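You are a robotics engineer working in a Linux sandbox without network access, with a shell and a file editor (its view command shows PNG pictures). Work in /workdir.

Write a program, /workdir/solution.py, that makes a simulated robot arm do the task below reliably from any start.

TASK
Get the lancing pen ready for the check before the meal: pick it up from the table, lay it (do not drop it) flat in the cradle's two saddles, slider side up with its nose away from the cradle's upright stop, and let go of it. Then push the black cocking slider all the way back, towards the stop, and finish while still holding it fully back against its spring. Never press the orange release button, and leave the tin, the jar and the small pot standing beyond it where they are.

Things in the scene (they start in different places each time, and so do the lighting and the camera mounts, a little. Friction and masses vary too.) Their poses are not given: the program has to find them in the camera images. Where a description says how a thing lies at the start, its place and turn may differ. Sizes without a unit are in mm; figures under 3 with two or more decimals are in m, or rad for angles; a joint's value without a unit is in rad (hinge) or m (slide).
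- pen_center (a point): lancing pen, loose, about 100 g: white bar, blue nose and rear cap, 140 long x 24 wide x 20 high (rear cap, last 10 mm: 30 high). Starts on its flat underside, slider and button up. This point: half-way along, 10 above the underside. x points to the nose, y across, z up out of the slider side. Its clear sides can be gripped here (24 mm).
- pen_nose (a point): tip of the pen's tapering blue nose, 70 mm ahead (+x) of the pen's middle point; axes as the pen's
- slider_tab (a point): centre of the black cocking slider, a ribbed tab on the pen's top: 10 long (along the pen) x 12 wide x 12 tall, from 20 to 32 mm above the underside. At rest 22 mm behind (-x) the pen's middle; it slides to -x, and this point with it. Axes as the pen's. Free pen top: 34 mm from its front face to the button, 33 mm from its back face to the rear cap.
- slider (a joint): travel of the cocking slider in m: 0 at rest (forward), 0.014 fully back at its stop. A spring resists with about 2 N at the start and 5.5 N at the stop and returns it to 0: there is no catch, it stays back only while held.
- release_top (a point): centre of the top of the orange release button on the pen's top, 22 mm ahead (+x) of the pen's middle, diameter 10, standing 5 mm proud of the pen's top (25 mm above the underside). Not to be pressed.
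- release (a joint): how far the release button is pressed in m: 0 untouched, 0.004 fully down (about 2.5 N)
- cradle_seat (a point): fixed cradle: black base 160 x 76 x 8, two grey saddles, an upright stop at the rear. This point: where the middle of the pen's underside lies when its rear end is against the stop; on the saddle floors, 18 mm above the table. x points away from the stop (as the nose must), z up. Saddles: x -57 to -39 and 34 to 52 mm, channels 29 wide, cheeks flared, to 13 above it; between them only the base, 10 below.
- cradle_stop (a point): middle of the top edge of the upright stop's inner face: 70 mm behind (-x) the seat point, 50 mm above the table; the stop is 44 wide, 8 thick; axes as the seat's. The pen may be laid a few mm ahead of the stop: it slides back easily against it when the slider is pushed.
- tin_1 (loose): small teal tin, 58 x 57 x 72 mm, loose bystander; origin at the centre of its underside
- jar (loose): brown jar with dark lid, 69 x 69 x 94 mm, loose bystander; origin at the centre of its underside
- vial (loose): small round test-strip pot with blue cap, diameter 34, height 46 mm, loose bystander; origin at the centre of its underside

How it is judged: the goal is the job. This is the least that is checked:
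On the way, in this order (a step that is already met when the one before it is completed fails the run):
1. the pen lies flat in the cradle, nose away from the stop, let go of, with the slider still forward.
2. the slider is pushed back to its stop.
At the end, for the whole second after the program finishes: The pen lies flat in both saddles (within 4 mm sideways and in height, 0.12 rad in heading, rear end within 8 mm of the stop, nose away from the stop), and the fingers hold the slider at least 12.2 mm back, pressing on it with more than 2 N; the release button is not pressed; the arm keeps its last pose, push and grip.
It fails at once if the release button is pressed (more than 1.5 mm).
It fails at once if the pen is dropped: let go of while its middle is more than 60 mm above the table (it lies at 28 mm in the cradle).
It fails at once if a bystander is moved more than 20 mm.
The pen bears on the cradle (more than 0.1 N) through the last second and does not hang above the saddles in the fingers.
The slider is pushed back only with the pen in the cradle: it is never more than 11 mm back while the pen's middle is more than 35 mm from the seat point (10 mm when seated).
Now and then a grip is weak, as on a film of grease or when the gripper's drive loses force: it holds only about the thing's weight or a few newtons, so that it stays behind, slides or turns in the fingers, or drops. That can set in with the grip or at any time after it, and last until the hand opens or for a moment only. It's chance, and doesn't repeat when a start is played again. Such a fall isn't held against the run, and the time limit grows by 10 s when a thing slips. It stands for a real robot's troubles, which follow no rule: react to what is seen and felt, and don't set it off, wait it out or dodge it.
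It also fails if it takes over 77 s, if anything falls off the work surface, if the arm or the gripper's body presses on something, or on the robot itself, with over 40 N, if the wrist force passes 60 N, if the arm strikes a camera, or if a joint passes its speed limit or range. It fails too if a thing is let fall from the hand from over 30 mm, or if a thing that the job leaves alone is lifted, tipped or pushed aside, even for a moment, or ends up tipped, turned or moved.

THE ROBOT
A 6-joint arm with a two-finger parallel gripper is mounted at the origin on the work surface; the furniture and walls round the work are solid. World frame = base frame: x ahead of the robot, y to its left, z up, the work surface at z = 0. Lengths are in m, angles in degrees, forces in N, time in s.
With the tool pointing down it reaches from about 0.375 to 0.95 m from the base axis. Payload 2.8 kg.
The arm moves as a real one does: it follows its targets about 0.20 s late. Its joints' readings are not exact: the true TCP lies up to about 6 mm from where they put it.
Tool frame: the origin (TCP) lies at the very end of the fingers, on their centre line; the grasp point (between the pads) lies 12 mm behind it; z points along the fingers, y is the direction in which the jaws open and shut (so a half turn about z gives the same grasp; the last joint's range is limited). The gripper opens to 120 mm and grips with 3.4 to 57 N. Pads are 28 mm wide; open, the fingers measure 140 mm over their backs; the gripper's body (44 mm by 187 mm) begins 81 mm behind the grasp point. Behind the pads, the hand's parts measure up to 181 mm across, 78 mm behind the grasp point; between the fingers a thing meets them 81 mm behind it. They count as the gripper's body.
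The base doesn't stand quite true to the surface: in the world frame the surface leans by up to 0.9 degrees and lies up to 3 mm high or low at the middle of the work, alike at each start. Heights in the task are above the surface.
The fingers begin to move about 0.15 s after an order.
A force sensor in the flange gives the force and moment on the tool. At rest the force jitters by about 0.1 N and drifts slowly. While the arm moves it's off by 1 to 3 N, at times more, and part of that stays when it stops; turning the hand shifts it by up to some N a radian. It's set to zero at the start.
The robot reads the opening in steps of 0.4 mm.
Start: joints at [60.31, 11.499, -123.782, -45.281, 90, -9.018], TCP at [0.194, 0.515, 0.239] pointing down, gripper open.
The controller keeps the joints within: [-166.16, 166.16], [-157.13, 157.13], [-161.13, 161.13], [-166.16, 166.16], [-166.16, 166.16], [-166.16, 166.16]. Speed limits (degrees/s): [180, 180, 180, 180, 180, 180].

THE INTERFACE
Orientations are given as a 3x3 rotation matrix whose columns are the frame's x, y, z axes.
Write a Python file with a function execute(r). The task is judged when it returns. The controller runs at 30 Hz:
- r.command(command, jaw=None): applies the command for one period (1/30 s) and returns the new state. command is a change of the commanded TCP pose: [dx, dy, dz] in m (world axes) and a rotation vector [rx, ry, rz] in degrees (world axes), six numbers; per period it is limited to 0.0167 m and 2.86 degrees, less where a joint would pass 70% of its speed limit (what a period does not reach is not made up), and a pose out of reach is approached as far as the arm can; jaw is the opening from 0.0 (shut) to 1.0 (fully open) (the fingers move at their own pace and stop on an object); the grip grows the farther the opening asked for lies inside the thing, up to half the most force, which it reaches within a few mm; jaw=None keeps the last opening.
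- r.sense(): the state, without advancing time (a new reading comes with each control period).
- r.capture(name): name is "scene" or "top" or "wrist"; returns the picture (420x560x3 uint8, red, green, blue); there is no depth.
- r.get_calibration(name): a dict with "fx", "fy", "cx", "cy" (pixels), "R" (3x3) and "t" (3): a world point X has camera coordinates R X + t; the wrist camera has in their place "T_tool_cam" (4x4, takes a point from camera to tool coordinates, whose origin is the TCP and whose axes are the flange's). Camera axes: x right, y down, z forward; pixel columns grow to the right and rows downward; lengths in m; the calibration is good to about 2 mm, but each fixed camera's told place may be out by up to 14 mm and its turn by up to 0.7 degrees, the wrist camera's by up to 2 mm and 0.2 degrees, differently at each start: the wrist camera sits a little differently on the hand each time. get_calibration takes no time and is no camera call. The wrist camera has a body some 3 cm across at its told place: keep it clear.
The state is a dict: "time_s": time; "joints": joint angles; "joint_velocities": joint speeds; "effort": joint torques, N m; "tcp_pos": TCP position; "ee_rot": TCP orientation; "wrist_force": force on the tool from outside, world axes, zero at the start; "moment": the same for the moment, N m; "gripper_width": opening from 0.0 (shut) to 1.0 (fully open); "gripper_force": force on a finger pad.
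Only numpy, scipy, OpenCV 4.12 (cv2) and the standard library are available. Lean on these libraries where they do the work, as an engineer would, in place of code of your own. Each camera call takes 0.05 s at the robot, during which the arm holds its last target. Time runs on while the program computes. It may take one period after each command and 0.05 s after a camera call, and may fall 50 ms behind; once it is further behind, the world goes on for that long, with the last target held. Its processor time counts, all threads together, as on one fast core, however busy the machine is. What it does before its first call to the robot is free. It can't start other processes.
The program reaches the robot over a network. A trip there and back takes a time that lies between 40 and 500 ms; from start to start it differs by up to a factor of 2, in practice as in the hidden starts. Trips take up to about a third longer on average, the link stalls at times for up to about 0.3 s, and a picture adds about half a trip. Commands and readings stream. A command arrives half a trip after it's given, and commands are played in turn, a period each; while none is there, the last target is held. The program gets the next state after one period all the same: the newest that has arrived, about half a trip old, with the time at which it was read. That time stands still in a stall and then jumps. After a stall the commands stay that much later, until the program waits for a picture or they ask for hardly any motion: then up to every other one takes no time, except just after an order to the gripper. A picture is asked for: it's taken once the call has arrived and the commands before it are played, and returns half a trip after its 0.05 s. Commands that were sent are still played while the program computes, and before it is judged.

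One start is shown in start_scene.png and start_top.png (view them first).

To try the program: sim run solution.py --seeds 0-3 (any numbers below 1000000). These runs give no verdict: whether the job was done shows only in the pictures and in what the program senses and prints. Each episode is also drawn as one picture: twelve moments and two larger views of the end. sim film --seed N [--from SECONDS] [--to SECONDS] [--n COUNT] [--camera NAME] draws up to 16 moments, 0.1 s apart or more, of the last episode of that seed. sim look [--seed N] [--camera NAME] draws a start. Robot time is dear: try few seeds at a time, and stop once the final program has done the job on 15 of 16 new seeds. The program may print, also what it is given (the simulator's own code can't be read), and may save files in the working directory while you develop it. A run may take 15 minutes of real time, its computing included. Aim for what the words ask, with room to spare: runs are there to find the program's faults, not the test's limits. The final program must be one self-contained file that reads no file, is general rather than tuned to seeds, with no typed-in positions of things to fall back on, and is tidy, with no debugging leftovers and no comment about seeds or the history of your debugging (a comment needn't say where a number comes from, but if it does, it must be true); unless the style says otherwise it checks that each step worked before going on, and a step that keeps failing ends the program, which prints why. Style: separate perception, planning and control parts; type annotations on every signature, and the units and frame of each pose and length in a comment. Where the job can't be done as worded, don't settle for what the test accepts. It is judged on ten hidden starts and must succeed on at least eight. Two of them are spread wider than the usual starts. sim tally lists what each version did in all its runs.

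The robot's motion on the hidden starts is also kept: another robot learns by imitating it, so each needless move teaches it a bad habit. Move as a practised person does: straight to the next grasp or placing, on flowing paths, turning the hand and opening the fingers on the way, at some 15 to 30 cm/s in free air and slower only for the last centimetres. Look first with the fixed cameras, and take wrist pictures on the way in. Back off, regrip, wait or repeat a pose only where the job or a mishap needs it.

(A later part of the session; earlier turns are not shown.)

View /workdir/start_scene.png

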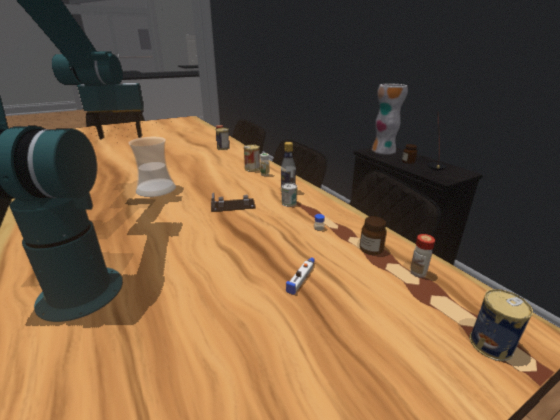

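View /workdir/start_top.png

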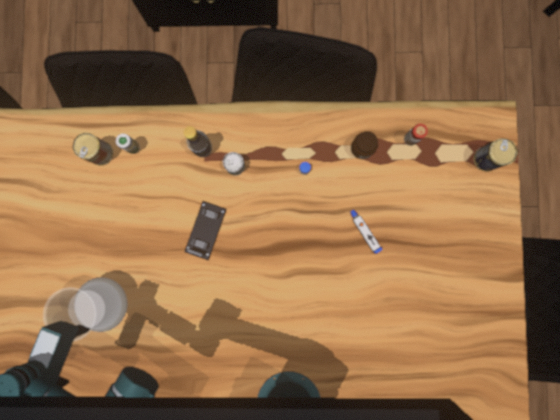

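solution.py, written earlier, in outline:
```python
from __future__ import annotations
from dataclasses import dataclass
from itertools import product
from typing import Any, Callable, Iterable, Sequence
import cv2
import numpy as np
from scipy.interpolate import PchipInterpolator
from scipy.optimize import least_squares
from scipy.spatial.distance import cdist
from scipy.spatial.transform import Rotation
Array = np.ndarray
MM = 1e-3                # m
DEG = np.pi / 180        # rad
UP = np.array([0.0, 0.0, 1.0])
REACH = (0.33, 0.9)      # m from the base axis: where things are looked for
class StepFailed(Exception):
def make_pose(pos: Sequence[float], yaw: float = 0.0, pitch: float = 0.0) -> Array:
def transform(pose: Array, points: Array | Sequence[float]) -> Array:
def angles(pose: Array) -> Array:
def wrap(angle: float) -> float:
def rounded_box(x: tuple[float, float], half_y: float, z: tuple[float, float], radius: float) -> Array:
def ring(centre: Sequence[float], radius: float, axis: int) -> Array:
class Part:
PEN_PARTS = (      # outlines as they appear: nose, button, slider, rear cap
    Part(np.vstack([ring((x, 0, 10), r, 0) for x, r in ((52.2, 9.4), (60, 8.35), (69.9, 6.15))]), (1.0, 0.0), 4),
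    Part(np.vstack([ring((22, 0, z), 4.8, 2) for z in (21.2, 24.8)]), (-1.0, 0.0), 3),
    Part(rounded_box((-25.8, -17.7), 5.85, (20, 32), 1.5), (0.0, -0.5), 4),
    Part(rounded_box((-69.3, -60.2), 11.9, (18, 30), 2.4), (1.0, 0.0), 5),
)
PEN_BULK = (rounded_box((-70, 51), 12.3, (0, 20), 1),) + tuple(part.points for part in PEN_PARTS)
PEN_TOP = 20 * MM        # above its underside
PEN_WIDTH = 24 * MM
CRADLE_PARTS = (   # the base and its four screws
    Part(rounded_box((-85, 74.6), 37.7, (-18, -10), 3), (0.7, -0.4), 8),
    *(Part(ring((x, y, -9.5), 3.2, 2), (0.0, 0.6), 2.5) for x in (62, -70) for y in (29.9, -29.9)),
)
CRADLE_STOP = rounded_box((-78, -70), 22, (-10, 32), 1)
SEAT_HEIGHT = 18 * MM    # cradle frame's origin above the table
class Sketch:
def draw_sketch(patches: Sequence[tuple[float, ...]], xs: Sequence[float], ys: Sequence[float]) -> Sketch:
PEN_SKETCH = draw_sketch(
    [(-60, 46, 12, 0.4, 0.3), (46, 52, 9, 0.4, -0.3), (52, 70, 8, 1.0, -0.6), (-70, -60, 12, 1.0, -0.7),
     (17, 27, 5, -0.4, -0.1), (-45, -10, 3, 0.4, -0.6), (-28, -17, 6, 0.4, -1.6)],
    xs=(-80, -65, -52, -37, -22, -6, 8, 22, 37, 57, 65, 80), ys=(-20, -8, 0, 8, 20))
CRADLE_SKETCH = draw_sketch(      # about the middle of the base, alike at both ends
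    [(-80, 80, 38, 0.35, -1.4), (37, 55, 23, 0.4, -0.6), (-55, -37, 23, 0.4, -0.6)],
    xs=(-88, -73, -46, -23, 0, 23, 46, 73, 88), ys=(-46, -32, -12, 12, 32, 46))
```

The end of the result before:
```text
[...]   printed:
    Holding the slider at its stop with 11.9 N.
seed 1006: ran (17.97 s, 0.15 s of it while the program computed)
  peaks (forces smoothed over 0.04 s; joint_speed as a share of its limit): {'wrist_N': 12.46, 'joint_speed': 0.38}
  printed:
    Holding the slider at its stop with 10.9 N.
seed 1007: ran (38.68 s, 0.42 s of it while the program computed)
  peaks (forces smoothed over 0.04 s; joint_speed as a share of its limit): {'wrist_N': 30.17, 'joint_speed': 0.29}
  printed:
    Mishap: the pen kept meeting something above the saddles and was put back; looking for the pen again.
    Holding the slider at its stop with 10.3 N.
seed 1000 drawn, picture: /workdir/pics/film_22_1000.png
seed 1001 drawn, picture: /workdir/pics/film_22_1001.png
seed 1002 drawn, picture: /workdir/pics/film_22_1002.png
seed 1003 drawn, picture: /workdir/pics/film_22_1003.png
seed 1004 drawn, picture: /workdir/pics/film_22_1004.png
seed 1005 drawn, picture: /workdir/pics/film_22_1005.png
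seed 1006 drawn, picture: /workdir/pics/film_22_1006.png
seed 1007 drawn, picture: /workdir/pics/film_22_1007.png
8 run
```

```bash
cd /workdir; sim film --seed 1007 --from 4 --to 19 --n 16 --camera wrist
```

View /workdir/pics/film_22_1007.png

```text
picture: /workdir/pics/part_1_1007.png
```

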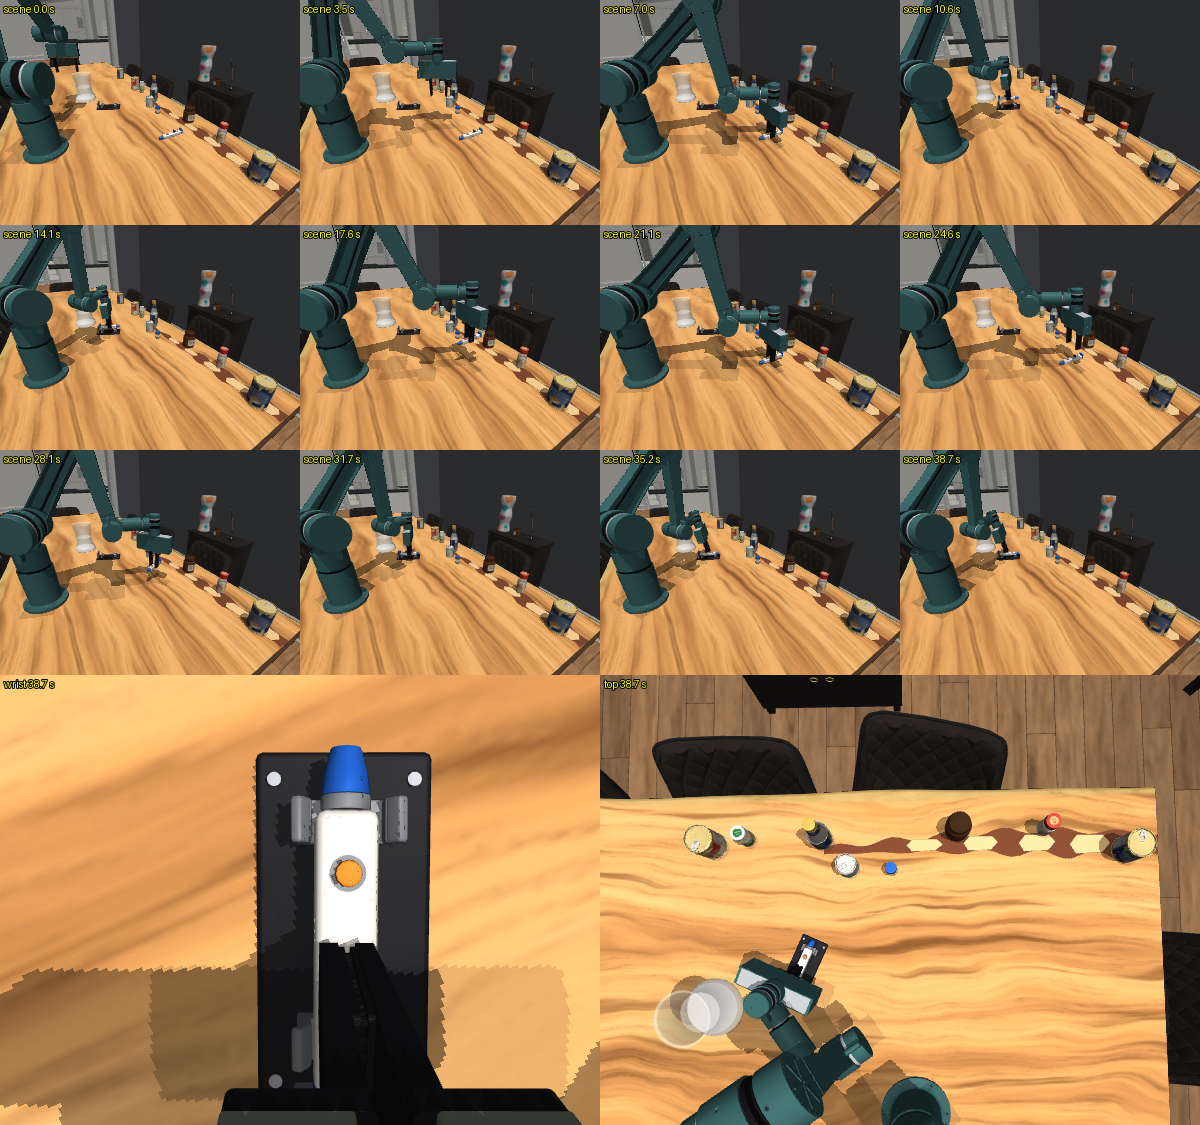

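View /workdir/pics/part_1_1007.png

```bash
cd /workdir; sim run dev.py --seeds 1007 | cut -c1-170
```

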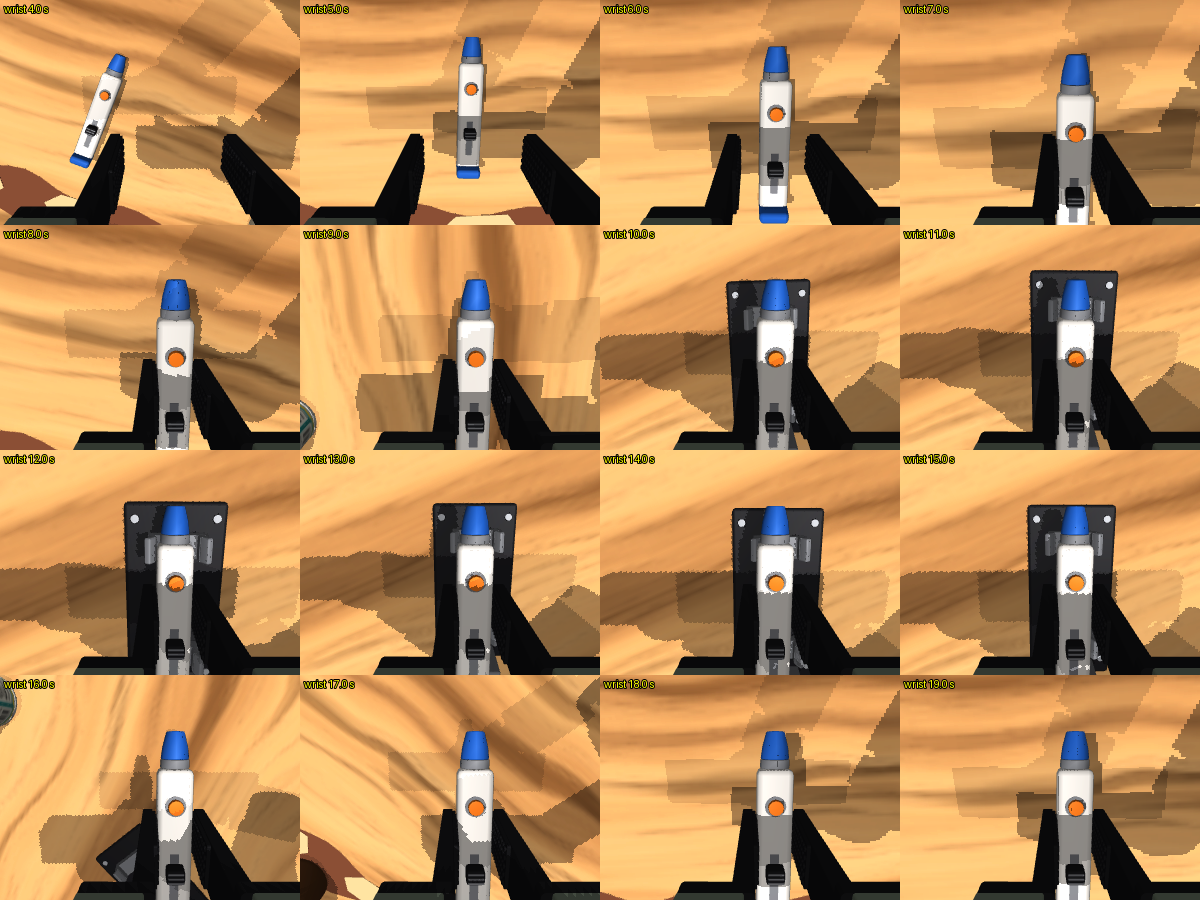

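```text
seed 1007: ran (39.27 s, 0.62 s of it while the program computed)
  peaks (forces smoothed over 0.04 s; joint_speed as a share of its limit): {'wrist_N': 34.86, 'joint_speed': 0.29}
  printed:
      fit pen [ 563.6 -200.6   -9.7  177.3    0.6   -0.1] vs guess [-4.  -1.6 -9.7  0.3  0.6 -0.1] [100. 100.  95. 100.]
    approach_pen 5.1 None 
    grasp 7.0 [-0.2  0.  -7.4  0.   0.   0. ] 
      fit pen [396.6 300.4  56.2 -24.   -0.4  -0.5] vs guess [ 0.1  0.5  0.8  0.1 -0.4 -0.6] [100. 100.  97.  nan]
      fit cradle [392.5 296.6  14.  -24.4   0.2  -0. ] vs guess [ 5.5  2.2  5.7 -0.4  0.2 -0. ] [100. 100.  71.  nan  nan]
    carry 10.7 [-0.1  0.5 -6.6  0.1 -0.4 -0.6] 
      creep None cmd 0.3 hand-p0 [1.4 1.  4. ] -4.0
    lower 11.8 False 
      fit pen [400.4 300.   61.2 -24.5   4.2  -0.4] vs guess [-1.5  0.   0.8 -0.1  4.2  0.2] [ 98. 100. 100.  nan]
      fit cradle [392.8 296.9  14.5 -24.4   0.3  -0.1] vs guess [ 0.1  0.4  0.5 -0.1  0.2 -0.1] [100. 100.  82.  nan  nan]
    carry 13.3 [-1.7  0.6 -5.8 -0.   3.8 -0.4] 
      creep None cmd 0.3 hand-p0 [2.2 1.5 6.5] -6.5
    lower 14.5 False 
      creep None cmd 12.0 hand-p0 [ 0.6  0.2 -9. ] 9.0
    put_back 22.4 None 
    Mishap: the pen kept meeting something above the saddles and was put back; looking for the pen again.
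      fit pen [ 566.1 -201.5   -9.5  177.6    0.6   -0.2] vs guess [-0.3 -0.5  0.2  0.6  0.6 -0.2] [100. 100. 100. 100.]
    find_pen_again 25.1 None 
    grasp 26.9 [ 0.1  0.  -7.8  0.   0.   0. ] 
      fit pen [402.7 300.3  62.4 -24.4  -0.5  -0.7] vs guess [ 0.   0.5  0.6  0.1 -0.4 -0.7] [100. 100.  97.  nan]
      fit cradle [393.  296.5  14.2 -24.4   0.3  -0.2] vs guess [ 0.3 -0.3 -0.3  0.   0.  -0.1] [100. 100. 100.  nan  nan]
    carry 30.6 [ 0.1  0.5 -7.3  0.1 -0.4 -0.7] 
      creep None cmd 2.0 hand-p0 [-0.3  0.3 -0.9] 0.9
    lower 32.4 True 
      fit pen [396.5 296.   15.5 -24.4   0.2   0.2] vs guess [-0.1  1.   1.3  0.1  0.2  0.2] [100. 100.  89.  97.]
    let_go 33.9 None [ 3.4  1.   1.3  0.1 -0.1  0.3]
      creep None cmd 3.0 hand-p0 [0.  0.3 1.1] 0.1
    Holding the slider at its stop with 10.1 N.
    push_slider 37.2 None 
    END pen in cradle [ 0.1  0.8 -0.5 -0.1 -0.1 -0.6] [0.7 1. ] corner in pen [-30.9   0.6  25.5] F [10.1  1.7  0.6]
    /workdir/d/r_8636965267.pkl
seed 1007 drawn, picture: /workdir/pics/film_23_1007.png
1 run
```

```bash
cd /workdir; cat > t9.py <<'E'
from solution import *
import pickle,sys
np.set_printoptions(precision=1,suppress=True,linewidth=200)
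c,pics,log=pickle.load(open('d/r_8636965267.pkl','rb'))
C=make_pose([.3927,.2967,.0142],-24.4*DEG);Ci=np.linalg.inv(C)
for k in (2,3,6):
  n=pics[k][3];p=pics[k][2]['tcp_pos'].copy();print('---')
  for cmd,j,s in log[n:n+40]:
    p+=cmd[:3];R=C[:3,:3].T@s['ee_rot']@np.diag([1,-1,-1])
    print(round(s['time_s'],2),transform(Ci,p)*1e3,transform(Ci,s['tcp_pos'])*1e3,Rotation.from_matrix(R).as_euler('ZYX',degrees=True),s['wrist_force']@C[:3,:3],np.round(s['moment']@C[:3,:3]*100),s['joints'])
E
python3 t9.py
```

```text
---
10.71 [ 2.1  4.4 48.6] [ 2.   4.5 48.5] [0.3 0.  0. ] [-0.5  3.4 -0.9] [ 3. -1. 12.] [  27.1   36.  -137.3  -83.3   90.    51.2]
10.74 [ 2.1  4.4 48.5] [ 1.9  4.5 48.5] [0.3 0.  0. ] [-0.9  3.5 -0.4] [ 2. -0. 12.] [  27.1   36.  -137.3  -83.3   90.    51.2]
10.78 [ 2.2  4.3 48.2] [ 1.9  4.5 48.5] [0.3 0.  0. ] [-0.2  3.3 -0.6] [ 2. -0. 10.] [  27.1   36.  -137.3  -83.3   90.    51.2]
10.81 [ 2.3  4.2 47.6] [ 1.8  4.5 48.4] [0.3 0.  0. ] [-0.4  3.  -0.7] [ 2. -1.  9.] [  27.1   36.  -137.3  -83.3   90.    51.2]
10.84 [ 2.4  4.  46.7] [ 1.8  4.6 48.4] [0.3 0.  0. ] [ 0.   2.9 -0.9] [ 2. -1.  8.] [  27.1   36.  -137.3  -83.3   90.    51.2]
10.88 [ 2.7  3.6 45.3] [ 1.8  4.6 48.4] [0.4 0.  0. ] [ 0.1  2.7 -1. ] [1. 1. 9.] [  27.1   36.  -137.3  -83.3   90.    51.2]
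10.91 [ 3.   3.1 43.5] [ 1.8  4.6 48.4] [0.4 0.  0. ] [ 0.1  2.8 -0.7] [1. 0. 8.] [  27.1   36.  -137.3  -83.3   90.    51.2]
10.94 [ 3.3  2.6 41.3] [ 1.7  4.6 48.4] [ 0.4  0.  -0. ] [ 0.1  2.8 -0.5] [ 1. -0.  9.] [  27.1   36.  -137.3  -83.2   90.    51.2]
10.97 [ 3.7  2.  38.8] [ 1.7  4.6 48.3] [ 0.4  0.  -0. ] [-0.2  3.1 -0.2] [ 4. -1.  9.] [  27.1   36.  -137.3  -83.2   90.    51.2]
11.01 [ 4.1  1.3 36.1] [ 1.7  4.6 48.2] [ 0.4  0.  -0. ] [ 0.2  2.9 -0.3] [ 2. -2.  9.] [  27.1   36.  -137.3  -83.3   90.    51.2]
11.04 [ 4.5  0.8 33.4] [ 1.7  4.5 48. ] [ 0.4  0.1 -0. ] [-0.   3.2 -0.2] [ 4. -3.  9.] [  27.1   36.  -137.3  -83.3   90.    51.2]
11.07 [ 4.7  0.2 30.8] [ 1.5  4.3 47.4] [ 0.4  0.1 -0.1] [ 0.4  3.  -0.1] [ 5. -3.  8.] [  27.1   36.1 -137.3  -83.3   90.    51.2]
11.11 [ 4.9 -0.1 28.5] [ 1.2  4.  46.4] [ 0.4  0.2 -0.2] [-0.6  2.8  0.5] [ 6. -3. 10.] [  27.1   36.2 -137.3  -83.3   90.    51.1]
11.14 [ 5.  -0.4 26.3] [ 0.7  3.3 44.9] [ 0.4  0.3 -0.3] [-0.2  2.4  0.1] [ 4. -3.  7.] [  27.1   36.4 -137.3  -83.3   90.    51.1]
11.18 [ 5.  -0.6 24.3] [ 0.4  2.9 43.3] [ 0.5  0.3 -0.4] [-0.4  1.8  0.1] [ 3. -1.  9.] [  27.1   36.7 -137.3  -83.5   90.    51.1]
11.21 [ 4.9 -0.7 22.4] [ 0.4  2.9 41.9] [ 0.5  0.3 -0.3] [-0.8  2.4 -0. ] [ 4. -2. 11.] [  27.1   37.  -137.3  -83.8   90.    51.1]
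11.24 [ 4.8 -0.7 20.7] [ 0.5  3.1 40.4] [ 0.5  0.3 -0.3] [0.2 2.7 0.8] [ 9. -3.  8.] [  27.1   37.3 -137.2  -84.2   90.    51. ]
11.28 [ 4.6 -0.8 19. ] [ 0.7  3.  38.5] [ 0.5  0.3 -0.2] [0.3 2.2 3.6] [ 7. 18.  4.] [  27.1   37.7 -137.2  -84.7   90.1   51. ]
11.31 [ 4.5 -0.8 17.4] [ 1.1  2.8 36.6] [ 0.5  0.3 -0.1] [-0.9  2.   5.6] [-17.  62.  16.] [  27.    38.1 -137.3  -85.1   90.1   50.9]
11.34 [ 4.3 -0.8 15.7] [ 1.5  2.7 34.6] [ 0.5  0.3 -0. ] [-1.   2.6  7.3] [-1. 59. 15.] [  26.9   38.6 -137.2  -85.6   90.2   50.9]
11.38 [ 4.2 -0.8 14.1] [ 1.9  2.5 32.4] [0.4 0.3 0. ] [-1.6  3.4  5.8] [12. 66. 11.] [  26.8   39.  -137.2  -86.    90.3   50.9]
11.41 [ 4.  -0.8 12.7] [ 2.3  2.3 30.3] [0.3 0.4 0.1] [-1.5  3.8  6.2] [23. 64.  7.] [  26.8   39.5 -137.1  -86.4   90.3   50.9]
11.44 [ 3.9 -0.8 11.4] [ 2.6  2.1 28.2] [0.3 0.4 0.1] [-2.   6.6  3.3] [52. 28.  8.] [  26.7   39.9 -137.1  -86.8   90.3   50.8]
11.47 [ 3.8 -0.8 10.3] [ 3.1  0.6 25.4] [ 0.3  0.3 -0.2] [ 1.2  2.6 -0.2] [ -6. -23.  12.] [  26.7   40.3 -137.1  -87.1   90.1   50.8]
11.51 [ 3.7 -0.8  9.4] [ 2.8 -0.4 22.7] [ 0.2  0.4 -0.3] [0.7 3.3 0. ] [ -3. -20.  12.] [  26.6   40.8 -137.1  -87.3   90.1   50.8]
11.54 [ 3.6 -0.8  8.7] [ 2.8 -0.7 20.9] [ 0.2  0.4 -0.3] [-0.2  3.7  0.9] [  3. -20.  12.] [  26.6   41.1 -137.1  -87.7   90.1   50.8]
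11.57 [ 3.6 -0.8  8.3] [ 2.9 -0.5 19.4] [ 0.2  0.4 -0.2] [-0.7  3.   1. ] [10. -4. 11.] [  26.6   41.5 -137.   -88.1   90.2   50.8]
11.61 [ 3.6 -0.8  8. ] [ 2.9 -0.6 17.7] [ 0.2  0.4 -0.2] [-1.   2.9 -0.6] [ 4. -3. 12.] [  26.6   41.8 -137.   -88.4   90.2   50.8]
11.64 [ 3.6 -0.8  7.9] [ 3.  -0.8 16. ] [ 0.2  0.4 -0.2] [-0.2  2.1  0.1] [ 4. -3.  8.] [  26.6   42.1 -137.   -88.7   90.2   50.8]
11.68 [ 3.6 -0.8  7.9] [ 3.1 -0.8 14.6] [ 0.1  0.4 -0.2] [-0.3  2.7 -0.4] [ 3. -3. 10.] [  26.6   42.5 -136.9  -89.    90.2   50.8]
11.71 [ 3.6 -0.8  7.9] [ 3.  -0.8 13.2] [ 0.1  0.4 -0.2] [-0.9  3.4  0.2] [ 7. -6. 14.] [  26.5   42.7 -136.9  -89.2   90.2   50.8]
11.74 [ 3.6 -0.8  7.8] [ 3.2 -0.6 12.3] [ 0.1  0.4 -0.1] [-2.8  1.2  6.7] [-24.  13.   5.] [  26.5   43.  -136.9  -89.6   90.2   50.8]
11.78 [ 3.6 -0.8  7.7] [ 3.7  0.1 12.1] [0.1 0.2 0. ] [-3.2  1.1  8.5] [-35.  10.   4.] [  26.6   43.1 -136.8  -89.9   90.2   50.8]
11.81 [ 3.6 -0.8  7.6] [ 4.4  0.7 11.9] [0.1 0.1 0.1] [-2.   2.3 10.3] [-23.  -7.   5.] [  26.5   43.3 -136.8  -90.1   90.2   50.8]
11.84 [ 3.6 -0.8  7.6] [ 4.7  1.1 11.5] [0.1 0.1 0.2] [-2.5  1.8 11. ] [-19.  -6.   6.] [  26.5   43.4 -136.7  -90.3   90.2   50.8]
11.88 [ 3.6 -0.8  7.7] [ 4.7  1.2 11.1] [0.1 0.  0.2] [-2.3  1.  11.1] [-22.  -4.   3.] [  26.6   43.5 -136.7  -90.4   90.2   50.8]
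11.91 [ 3.6 -0.8  7.9] [ 4.5  1.2 10.5] [0.1 0.1 0.2] [-2.7  2.1 10.9] [-16.   3.   4.] [  26.6   43.6 -136.7  -90.5   90.2   50.8]
11.94 [ 3.6 -0.8  8.5] [ 4.4  1.2 10.2] [0.1 0.1 0.3] [-3.4  2.1 10.9] [-17.  17.   6.] [  26.6   43.7 -136.7  -90.5   90.2   50.8]
11.97 [ 3.6 -0.8  9.4] [4.3 1.2 9.9] [0.1 0.1 0.3] [-3.7  2.3 11.3] [-19.  18.   6.] [  26.6   43.8 -136.7  -90.6   90.2   50.8]
12.01 [ 3.6 -0.8 10.7] [4.2 1.2 9.7] [0.1 0.1 0.3] [-3.7  2.4 11.4] [-17.  23.   7.] [  26.6   43.8 -136.7  -90.6   90.3   50.8]
---
13.38 [ 7.4  5.6 52.8] [ 7.   6.  52.9] [-0.   0.4 -0. ] [-1.   2.5 -0.6] [ 4. -3. 11.] [  26.6   35.  -136.6  -81.4   90.3   51.1]
13.42 [ 7.3  5.6 52.7] [ 6.9  6.1 52.9] [-0.   0.4 -0. ] [-0.7  2.8 -0.2] [ 4. -2. 11.] [  26.7   35.  -136.6  -81.3   90.3   51.1]
13.45 [ 7.3  5.5 52.4] [ 6.9  6.2 53. ] [-0.   0.4 -0. ] [-0.7  2.8  0. ] [ 5. -3. 11.] [  26.7   35.  -136.6  -81.3   90.3   51.1]
13.48 [ 7.3  5.4 51.8] [ 6.8  6.2 53. ] [ 0.   0.4 -0. ] [-0.8  3.1 -0.1] [ 5. -4. 11.] [  26.7   35.  -136.6  -81.3   90.3   51.1]
13.52 [ 7.3  5.2 50.8] [ 6.8  6.2 53. ] [ 0.   0.4 -0. ] [-0.5  2.9  0.1] [ 5. -3. 10.] [  26.7   35.  -136.6  -81.3   90.3   51.1]
13.55 [ 7.3  4.8 49.5] [ 6.7  6.3 53. ] [ 0.   0.4 -0. ] [-0.5  3.  -0. ] [ 5. -3. 10.] [  26.7   35.  -136.6  -81.3   90.3   51.1]
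13.58 [ 7.2  4.4 47.6] [ 6.7  6.3 53. ] [ 0.   0.4 -0. ] [-0.8  2.9 -0.2] [ 5. -2. 11.] [  26.7   35.  -136.6  -81.3   90.3   51.1]
13.62 [ 7.2  3.8 45.3] [ 6.7  6.3 53. ] [ 0.   0.4 -0. ] [-0.9  3.1 -0.1] [ 4. -3. 11.] [  26.7   35.  -136.6  -81.3   90.3   51.1]
13.65 [ 7.1  3.2 42.7] [ 6.7  6.3 53. ] [ 0.   0.4 -0. ] [-0.9  3.  -0.1] [ 4. -2. 12.] [  26.7   35.  -136.6  -81.3   90.3   51.1]
13.68 [ 7.   2.5 39.8] [ 6.7  6.3 53. ] [ 0.   0.4 -0. ] [-0.9  3.   0. ] [ 4. -3. 12.] [  26.7   35.  -136.6  -81.3   90.3   51.1]
13.72 [ 7.   1.8 36.9] [ 6.7  6.4 53.1] [ 0.   0.4 -0. ] [-0.6  3.2  0.2] [ 5. -4. 12.] [  26.7   35.  -136.6  -81.3   90.3   51.1]
13.75 [ 6.9  1.2 34. ] [ 6.6  6.4 53.1] [ 0.   0.4 -0. ] [-0.3  3.1 -0.9] [ 0. -1. 11.] [  26.7   35.  -136.6  -81.4   90.3   51.1]
13.78 [ 6.8  0.7 31.3] [ 6.8  7.1 53.6] [0.  0.2 0.1] [-0.5  2.  -1.1] [-7.  3.  7.] [  26.7   35.1 -136.6  -81.6   90.3   51.1]
13.82 [ 6.7  0.3 28.9] [ 7.6  8.7 54.3] [ 0.  -0.   0.4] [-0.2  3.3  1. ] [ 8.  3. 11.] [  26.8   35.2 -136.6  -82.1   90.2   51.2]
13.85 [ 6.5 -0.  26.6] [ 9.   9.7 54.2] [ 0.  -0.5  0.6] [0.3 3.  0.8] [10. -6.  9.] [  26.9   35.5 -136.6  -82.8   90.    51.2]
13.88 [ 6.4 -0.2 24.6] [ 9.7 10.  53. ] [ 0.  -0.8  0.7] [-0.1  3.8  0.8] [ 6. -7. 12.] [  26.9   35.9 -136.6  -83.5   89.8   51.3]
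13.92 [ 6.2 -0.3 22.7] [ 9.8  9.7 51. ] [ 0.  -1.1  0.7] [0.5 4.  0.6] [ 7. -4. 10.] [  27.    36.4 -136.7  -84.3   89.5   51.4]
13.95 [ 6.1 -0.4 20.9] [ 9.5  9.1 48.5] [ 0.  -1.4  0.6] [-0.6  3.3  0.4] [ 4. -0. 12.] [  27.1   37.  -136.8  -85.2   89.3   51.5]
13.98 [ 5.9 -0.4 19.2] [ 9.2  8.4 45.8] [ 0.  -1.7  0.6] [0.5 3.  0.2] [ 4. -0.  5.] [  27.2   37.6 -137.   -86.1   89.    51.6]
14.02 [ 5.8 -0.4 17.6] [ 9.   7.7 43.1] [ 0.  -2.1  0.6] [-0.7  3.1  0.1] [4. 1. 9.] [  27.4   38.3 -137.1  -87.1   88.7   51.7]
14.05 [ 5.6 -0.4 15.9] [ 8.7  7.1 40.3] [ 0.  -2.4  0.5] [-0.5  3.   0.4] [ 5.  1. 12.] [  27.5   39.  -137.2  -88.1   88.4   51.8]
14.08 [ 5.4 -0.4 14.3] [ 8.5  6.5 37.6] [ 0.  -2.7  0.5] [-0.6  2.6  0.3] [ 5.  2. 10.] [  27.6   39.6 -137.3  -89.    88.2   51.9]
14.12 [ 5.3 -0.4 12.8] [ 8.2  6.1 35. ] [ 0.1 -3.   0.5] [-1.1  2.7  0.1] [ 2.  3. 12.] [  27.7   40.2 -137.4  -89.8   88.    52. ]
14.15 [ 5.2 -0.4 11.5] [ 8.   5.7 32.6] [ 0.1 -3.2  0.5] [-1.2  2.8  1.4] [ 6.  1. 11.] [  27.7   40.8 -137.4  -90.5   87.8   52. ]
14.18 [ 5.  -0.4 10.3] [ 7.9  5.4 30.4] [ 0.1 -3.4  0.5] [-0.5  3.5  0.2] [ 5.  3. 12.] [  27.8   41.3 -137.4  -91.2   87.6   52.1]
14.22 [ 5.  -0.4  9.4] [ 7.7  5.2 28.3] [ 0.1 -3.5  0.5] [-0.5  3.  -0.4] [4. 5. 8.] [  27.9   41.8 -137.4  -91.8   87.5   52.1]
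14.25 [ 4.9 -0.4  8.7] [ 7.7  5.  26.4] [ 0.1 -3.6  0.5] [-0.7  3.2  0.4] [6. 2. 9.] [  27.9   42.3 -137.4  -92.3   87.4   52.2]
14.28 [ 4.8 -0.4  8.2] [ 7.6  4.7 24.5] [ 0.  -3.8  0.5] [-0.1  3.   0.3] [6. 1. 8.] [  27.9   42.7 -137.4  -92.8   87.3   52.2]
14.32 [ 4.8 -0.4  7.9] [ 7.2  4.2 22.5] [ 0.  -3.8  0.4] [-0.6  3.8  0.4] [ 6.  3. 12.] [  28.    43.1 -137.5  -93.3   87.2   52.3]
14.35 [ 4.8 -0.4  7.8] [ 6.8  3.6 20.3] [ 0.  -3.8  0.4] [-0.8  4.  -0.7] [ 2.  6. 12.] [  28.    43.5 -137.5  -93.6   87.2   52.3]
14.38 [ 4.8 -0.4  7.7] [ 6.3  3.  18.3] [ 0.  -3.8  0.3] [-0.2  3.6 -0. ] [ 5.  4. 10.] [  28.    43.9 -137.5  -94.    87.1   52.3]
14.42 [ 4.8 -0.4  7.7] [ 6.   2.5 16.5] [ 0.  -3.8  0.2] [-0.6  3.5  0.4] [ 5.  3. 13.] [  28.    44.3 -137.5  -94.3   87.1   52.3]
14.45 [ 4.8 -0.4  7.6] [ 5.9  2.  14.9] [ 0.  -3.9  0.2] [-0.3  1.6  2.3] [-24.  -2.   3.] [  28.1   44.6 -137.5  -94.6   87.    52.4]
14.48 [ 4.8 -0.4  7.5] [ 6.1  1.8 14.3] [ 0.  -4.1  0.2] [-5.3 -3.9 15.9] [-131.   65.    5.] [  28.1   44.8 -137.5  -95.    86.9   52.3]
14.52 [ 4.8 -0.4  7.4] [ 6.2  1.9 14.2] [ 0.1 -4.2  0.3] [-8.5 -9.7 26. ] [-252.  141.   -4.] [  28.1   44.9 -137.6  -95.3   86.9   52.3]
14.55 [ 4.8 -0.4  7.4] [ 6.3  1.9 14. ] [ 0.1 -4.3  0.4] [-10.2 -12.   32. ] [-289.  164.  -10.] [  28.1   45.1 -137.6  -95.6   86.8   52.4]
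14.58 [ 4.8 -0.4  7.6] [ 6.3  1.8 13.8] [ 0.  -4.4  0.4] [-10.1 -12.6  34.5] [-298.  167.   -9.] [  28.1   45.2 -137.7  -95.8   86.8   52.4]
14.62 [ 4.8 -0.4  8. ] [ 6.7  1.7 12.4] [ 0.  -4.3  0.3] [ 0.5 -2.7  9.2] [-134.   26.   -3.] [  28.1   45.3 -137.5  -95.7   86.7   52.4]
14.65 [ 4.8 -0.4  8.9] [ 5.4  1.2 10.3] [-0.  -4.   0.2] [-0.4  4.5 -1.8] [21. 16.  9.] [  28.1   45.6 -137.5  -95.6   87.    52.4]
14.68 [ 4.8 -0.4 10.4] [ 4.2 -0.1  9.1] [ 0.1 -3.9 -0. ] [-0.2  0.8 -0.2] [-24.   0.  10.] [  28.1   45.7 -137.6  -95.6   86.9   52.4]
---
30.66 [ 7.4  6.9 55.4] [ 7.4  6.9 55.4] [-0.1 -0.   0. ] [-0.3  3.1 -0. ] [ 5. -3.  9.] [  26.8   34.8 -136.6  -81.4   90.    51.3]
30.69 [ 7.4  6.8 55.3] [ 7.3  6.9 55.4] [-0.1 -0.   0. ] [-0.5  2.7  0.2] [ 5. -3.  9.] [  26.8   34.8 -136.6  -81.4   90.    51.3]
30.73 [ 7.4  6.7 55. ] [ 7.3  7.  55.3] [-0.1 -0.   0. ] [-0.4  3.2 -0. ] [ 4. -2. 10.] [  26.8   34.8 -136.6  -81.4   90.    51.3]
30.76 [ 7.4  6.6 54.4] [ 7.2  7.  55.3] [-0.1 -0.   0. ] [-0.3  3.1 -0.1] [ 5. -2.  9.] [  26.8   34.8 -136.6  -81.4   90.    51.3]
30.79 [ 7.3  6.3 53.5] [ 7.2  7.  55.3] [-0.1 -0.   0. ] [-0.1  3.1  0.1] [ 5. -2. 10.] [  26.8   34.8 -136.6  -81.4   90.    51.3]
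30.82 [ 7.2  5.9 52.1] [ 7.2  7.  55.3] [-0.1 -0.   0. ] [0.  2.8 0.2] [ 5. -3.  8.] [  26.9   34.8 -136.6  -81.4   90.    51.3]
30.86 [ 7.1  5.4 50.3] [ 7.1  7.  55.3] [-0.1 -0.  -0. ] [-0.1  2.9  0.3] [ 5. -4.  9.] [  26.9   34.8 -136.6  -81.4   90.    51.3]
30.89 [ 7.   4.7 48.1] [ 7.1  7.  55.2] [-0. -0. -0.] [-0.1  2.7  0.3] [ 5. -3.  7.] [  26.9   34.8 -136.6  -81.4   90.    51.3]
30.93 [ 6.8  4.  45.4] [ 7.1  7.  55.2] [-0. -0. -0.] [-0.   2.6  0.8] [ 6. -3.  8.] [  26.9   34.8 -136.6  -81.4   90.    51.3]
30.96 [ 6.6  3.2 42.6] [ 7.1  7.  55.1] [-0. -0. -0.] [-0.6  3.   0.4] [ 6. -3.  9.] [  26.9   34.8 -136.6  -81.4   90.    51.3]
30.99 [ 6.4  2.4 39.6] [ 7.   6.9 54.8] [-0. -0. -0.] [-0.2  2.9  0.3] [ 4. -2.  9.] [  26.9   34.8 -136.6  -81.4   90.    51.3]
31.02 [ 6.2  1.6 36.7] [ 6.9  6.7 54.2] [-0.   0.  -0.1] [-0.1  3.6  0.1] [ 4. -3.  9.] [  26.9   34.9 -136.6  -81.4   90.    51.3]
31.06 [ 6.   0.9 33.9] [ 6.4  6.4 53.2] [-0.   0.1 -0.2] [-0.6  2.6  1.5] [ 8. -5. 10.] [  26.9   35.  -136.6  -81.4   90.    51.3]
31.09 [ 5.8  0.4 31.3] [ 5.9  5.9 51.9] [ 0.   0.2 -0.2] [-0.5  3.1  0.6] [ 5. -3.  8.] [  26.9   35.2 -136.6  -81.5   90.    51.2]
31.12 [ 5.6 -0.  29. ] [ 5.7  5.8 50.5] [ 0.   0.3 -0.2] [-0.1  3.  -0.7] [-0.  2.  9.] [  26.9   35.4 -136.6  -81.7   90.    51.2]
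31.16 [ 5.5 -0.3 26.8] [ 5.9  6.1 49.3] [ 0.1  0.2 -0.2] [-0.3  2.4 -0.2] [ 0. -1.  8.] [  26.9   35.7 -136.6  -82.1   90.1   51.2]
31.19 [ 5.3 -0.5 24.8] [ 6.2  6.6 48. ] [ 0.1  0.1 -0. ] [0.3 3.4 0.9] [ 9. -6.  9.] [  26.9   36.1 -136.6  -82.6   90.1   51.1]
31.23 [ 5.1 -0.6 23. ] [ 6.1  6.8 46.1] [0.2 0.1 0.1] [0.2 3.6 0.7] [ 7. -5.  9.] [  26.9   36.5 -136.6  -83.1   90.1   51.1]
31.26 [ 5.  -0.6 21.3] [ 5.8  6.7 43.8] [0.2 0.1 0.1] [-0.2  3.5  0.4] [ 7. -4. 10.] [  26.9   37.  -136.6  -83.6   90.2   51. ]
31.29 [ 4.8 -0.6 19.6] [ 5.6  6.6 41.3] [0.3 0.2 0.1] [-1.1  3.9  0.4] [10. -0. 13.] [  26.9   37.5 -136.6  -84.1   90.2   51. ]
31.32 [ 4.6 -0.6 18. ] [ 5.5  6.  38.8] [0.2 0.2 0.1] [-0.2  4.1  1. ] [13. -5.  9.] [  26.8   38.  -136.7  -84.6   90.2   51. ]
31.36 [ 4.5 -0.6 16.3] [ 5.3  4.9 36. ] [0.2 0.2 0.1] [-1.4  3.3  0.4] [ 6. -5. 12.] [  26.7   38.4 -136.7  -85.1   90.2   50.9]
31.39 [ 4.3 -0.6 14.8] [ 4.9  3.8 33.3] [0.2 0.3 0. ] [-0.6  2.2 -0.2] [ 2. -3.  8.] [  26.7   38.9 -136.8  -85.6   90.3   50.9]
31.43 [ 4.2 -0.6 13.3] [ 4.6  2.9 30.7] [ 0.2  0.4 -0. ] [-0.8  3.   0. ] [ 5. -3. 10.] [  26.6   39.4 -136.9  -86.    90.3   50.9]
31.46 [ 4.1 -0.6 12.1] [ 4.4  2.2 28.4] [ 0.1  0.4 -0. ] [-0.3  3.  -0.1] [ 3. -3. 11.] [  26.6   39.8 -136.9  -86.4   90.3   50.8]
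31.49 [ 3.9 -0.6 11. ] [ 4.4  1.6 26.3] [ 0.1  0.4 -0. ] [ 0.   2.5 -0. ] [ 3. -2.  7.] [  26.5   40.2 -136.9  -86.8   90.3   50.8]
31.52 [ 3.9 -0.6 10.1] [ 4.4  1.3 24.4] [ 0.1  0.4 -0. ] [-0.6  3.3 -0.5] [ 3. -2. 13.] [  26.5   40.6 -136.9  -87.2   90.3   50.8]
31.56 [ 3.8 -0.6  9.5] [ 4.3  1.  22.6] [ 0.1  0.4 -0. ] [-0.3  3.8  0.1] [ 5. -4. 11.] [  26.5   40.9 -136.9  -87.6   90.3   50.8]
31.59 [ 3.8 -0.6  9.1] [ 4.2  0.7 20.8] [ 0.1  0.4 -0. ] [-0.5  3.   0.8] [ 8. -5. 11.] [  26.5   41.3 -136.9  -87.9   90.3   50.8]
31.62 [ 3.7 -0.6  8.9] [ 4.   0.4 19.1] [ 0.   0.5 -0. ] [-0.1  3.1 -0.1] [ 4. -4. 11.] [  26.5   41.6 -136.9  -88.3   90.3   50.8]
31.66 [ 3.7 -0.6  8.8] [ 3.8  0.1 17.4] [ 0.   0.5 -0. ] [-0.8  3.4  0.3] [ 6. -4. 12.] [  26.5   42.  -136.9  -88.5   90.3   50.8]
31.69 [ 3.7 -0.6  8.8] [ 3.5 -0.2 15.7] [ 0.   0.5 -0.1] [ 0.   3.1 -0.1] [ 4. -4. 10.] [  26.5   42.3 -136.9  -88.8   90.4   50.8]
31.73 [ 3.7 -0.6  8.8] [ 3.3 -0.5 14.2] [ 0.   0.5 -0.1] [0.5 3.7 0.6] [ 6. -5.  9.] [  26.5   42.5 -136.9  -89.1   90.4   50.8]
31.76 [ 3.7 -0.6  8.7] [ 3.  -0.8 12.9] [ 0.   0.5 -0.1] [-0.5  3.7  0.6] [ 7. -4. 12.] [  26.5   42.8 -136.9  -89.3   90.4   50.8]
31.79 [ 3.7 -0.6  8.6] [ 2.8 -1.1 11.7] [ 0.   0.5 -0.1] [0.2 3.5 0.3] [ 4. -4. 10.] [  26.5   43.  -136.9  -89.5   90.4   50.8]
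31.82 [ 3.7 -0.6  8.5] [ 2.6 -1.3 10.7] [ 0.   0.6 -0.1] [ 0.2  3.8 -0.6] [ 4. -2. 10.] [  26.5   43.2 -136.9  -89.7   90.4   50.8]
31.86 [ 3.7 -0.6  8.4] [ 2.5 -1.5  9.9] [ 0.   0.6 -0.1] [0.2 3.5 0. ] [ 5. -3.  9.] [  26.5   43.3 -136.9  -89.8   90.4   50.8]
31.89 [ 3.7 -0.6  8.3] [ 2.4 -1.6  9.4] [ 0.   0.6 -0.1] [-0.1  2.9  0.1] [ 5. -2.  8.] [  26.5   43.5 -136.9  -89.9   90.4   50.8]
31.93 [ 3.7 -0.6  8.2] [ 2.4 -1.6  9. ] [ 0.   0.6 -0.1] [-0.5  2.9 -0.2] [ 4. -4. 10.] [  26.5   43.5 -136.9  -90.    90.4   50.8]
31.96 [ 3.7 -0.6  8.1] [ 2.4 -1.6  8.7] [ 0.   0.6 -0.1] [-0.5  3.  -0.1] [ 6. -5. 10.] [  26.5   43.6 -136.9  -90.    90.4   50.8]
```

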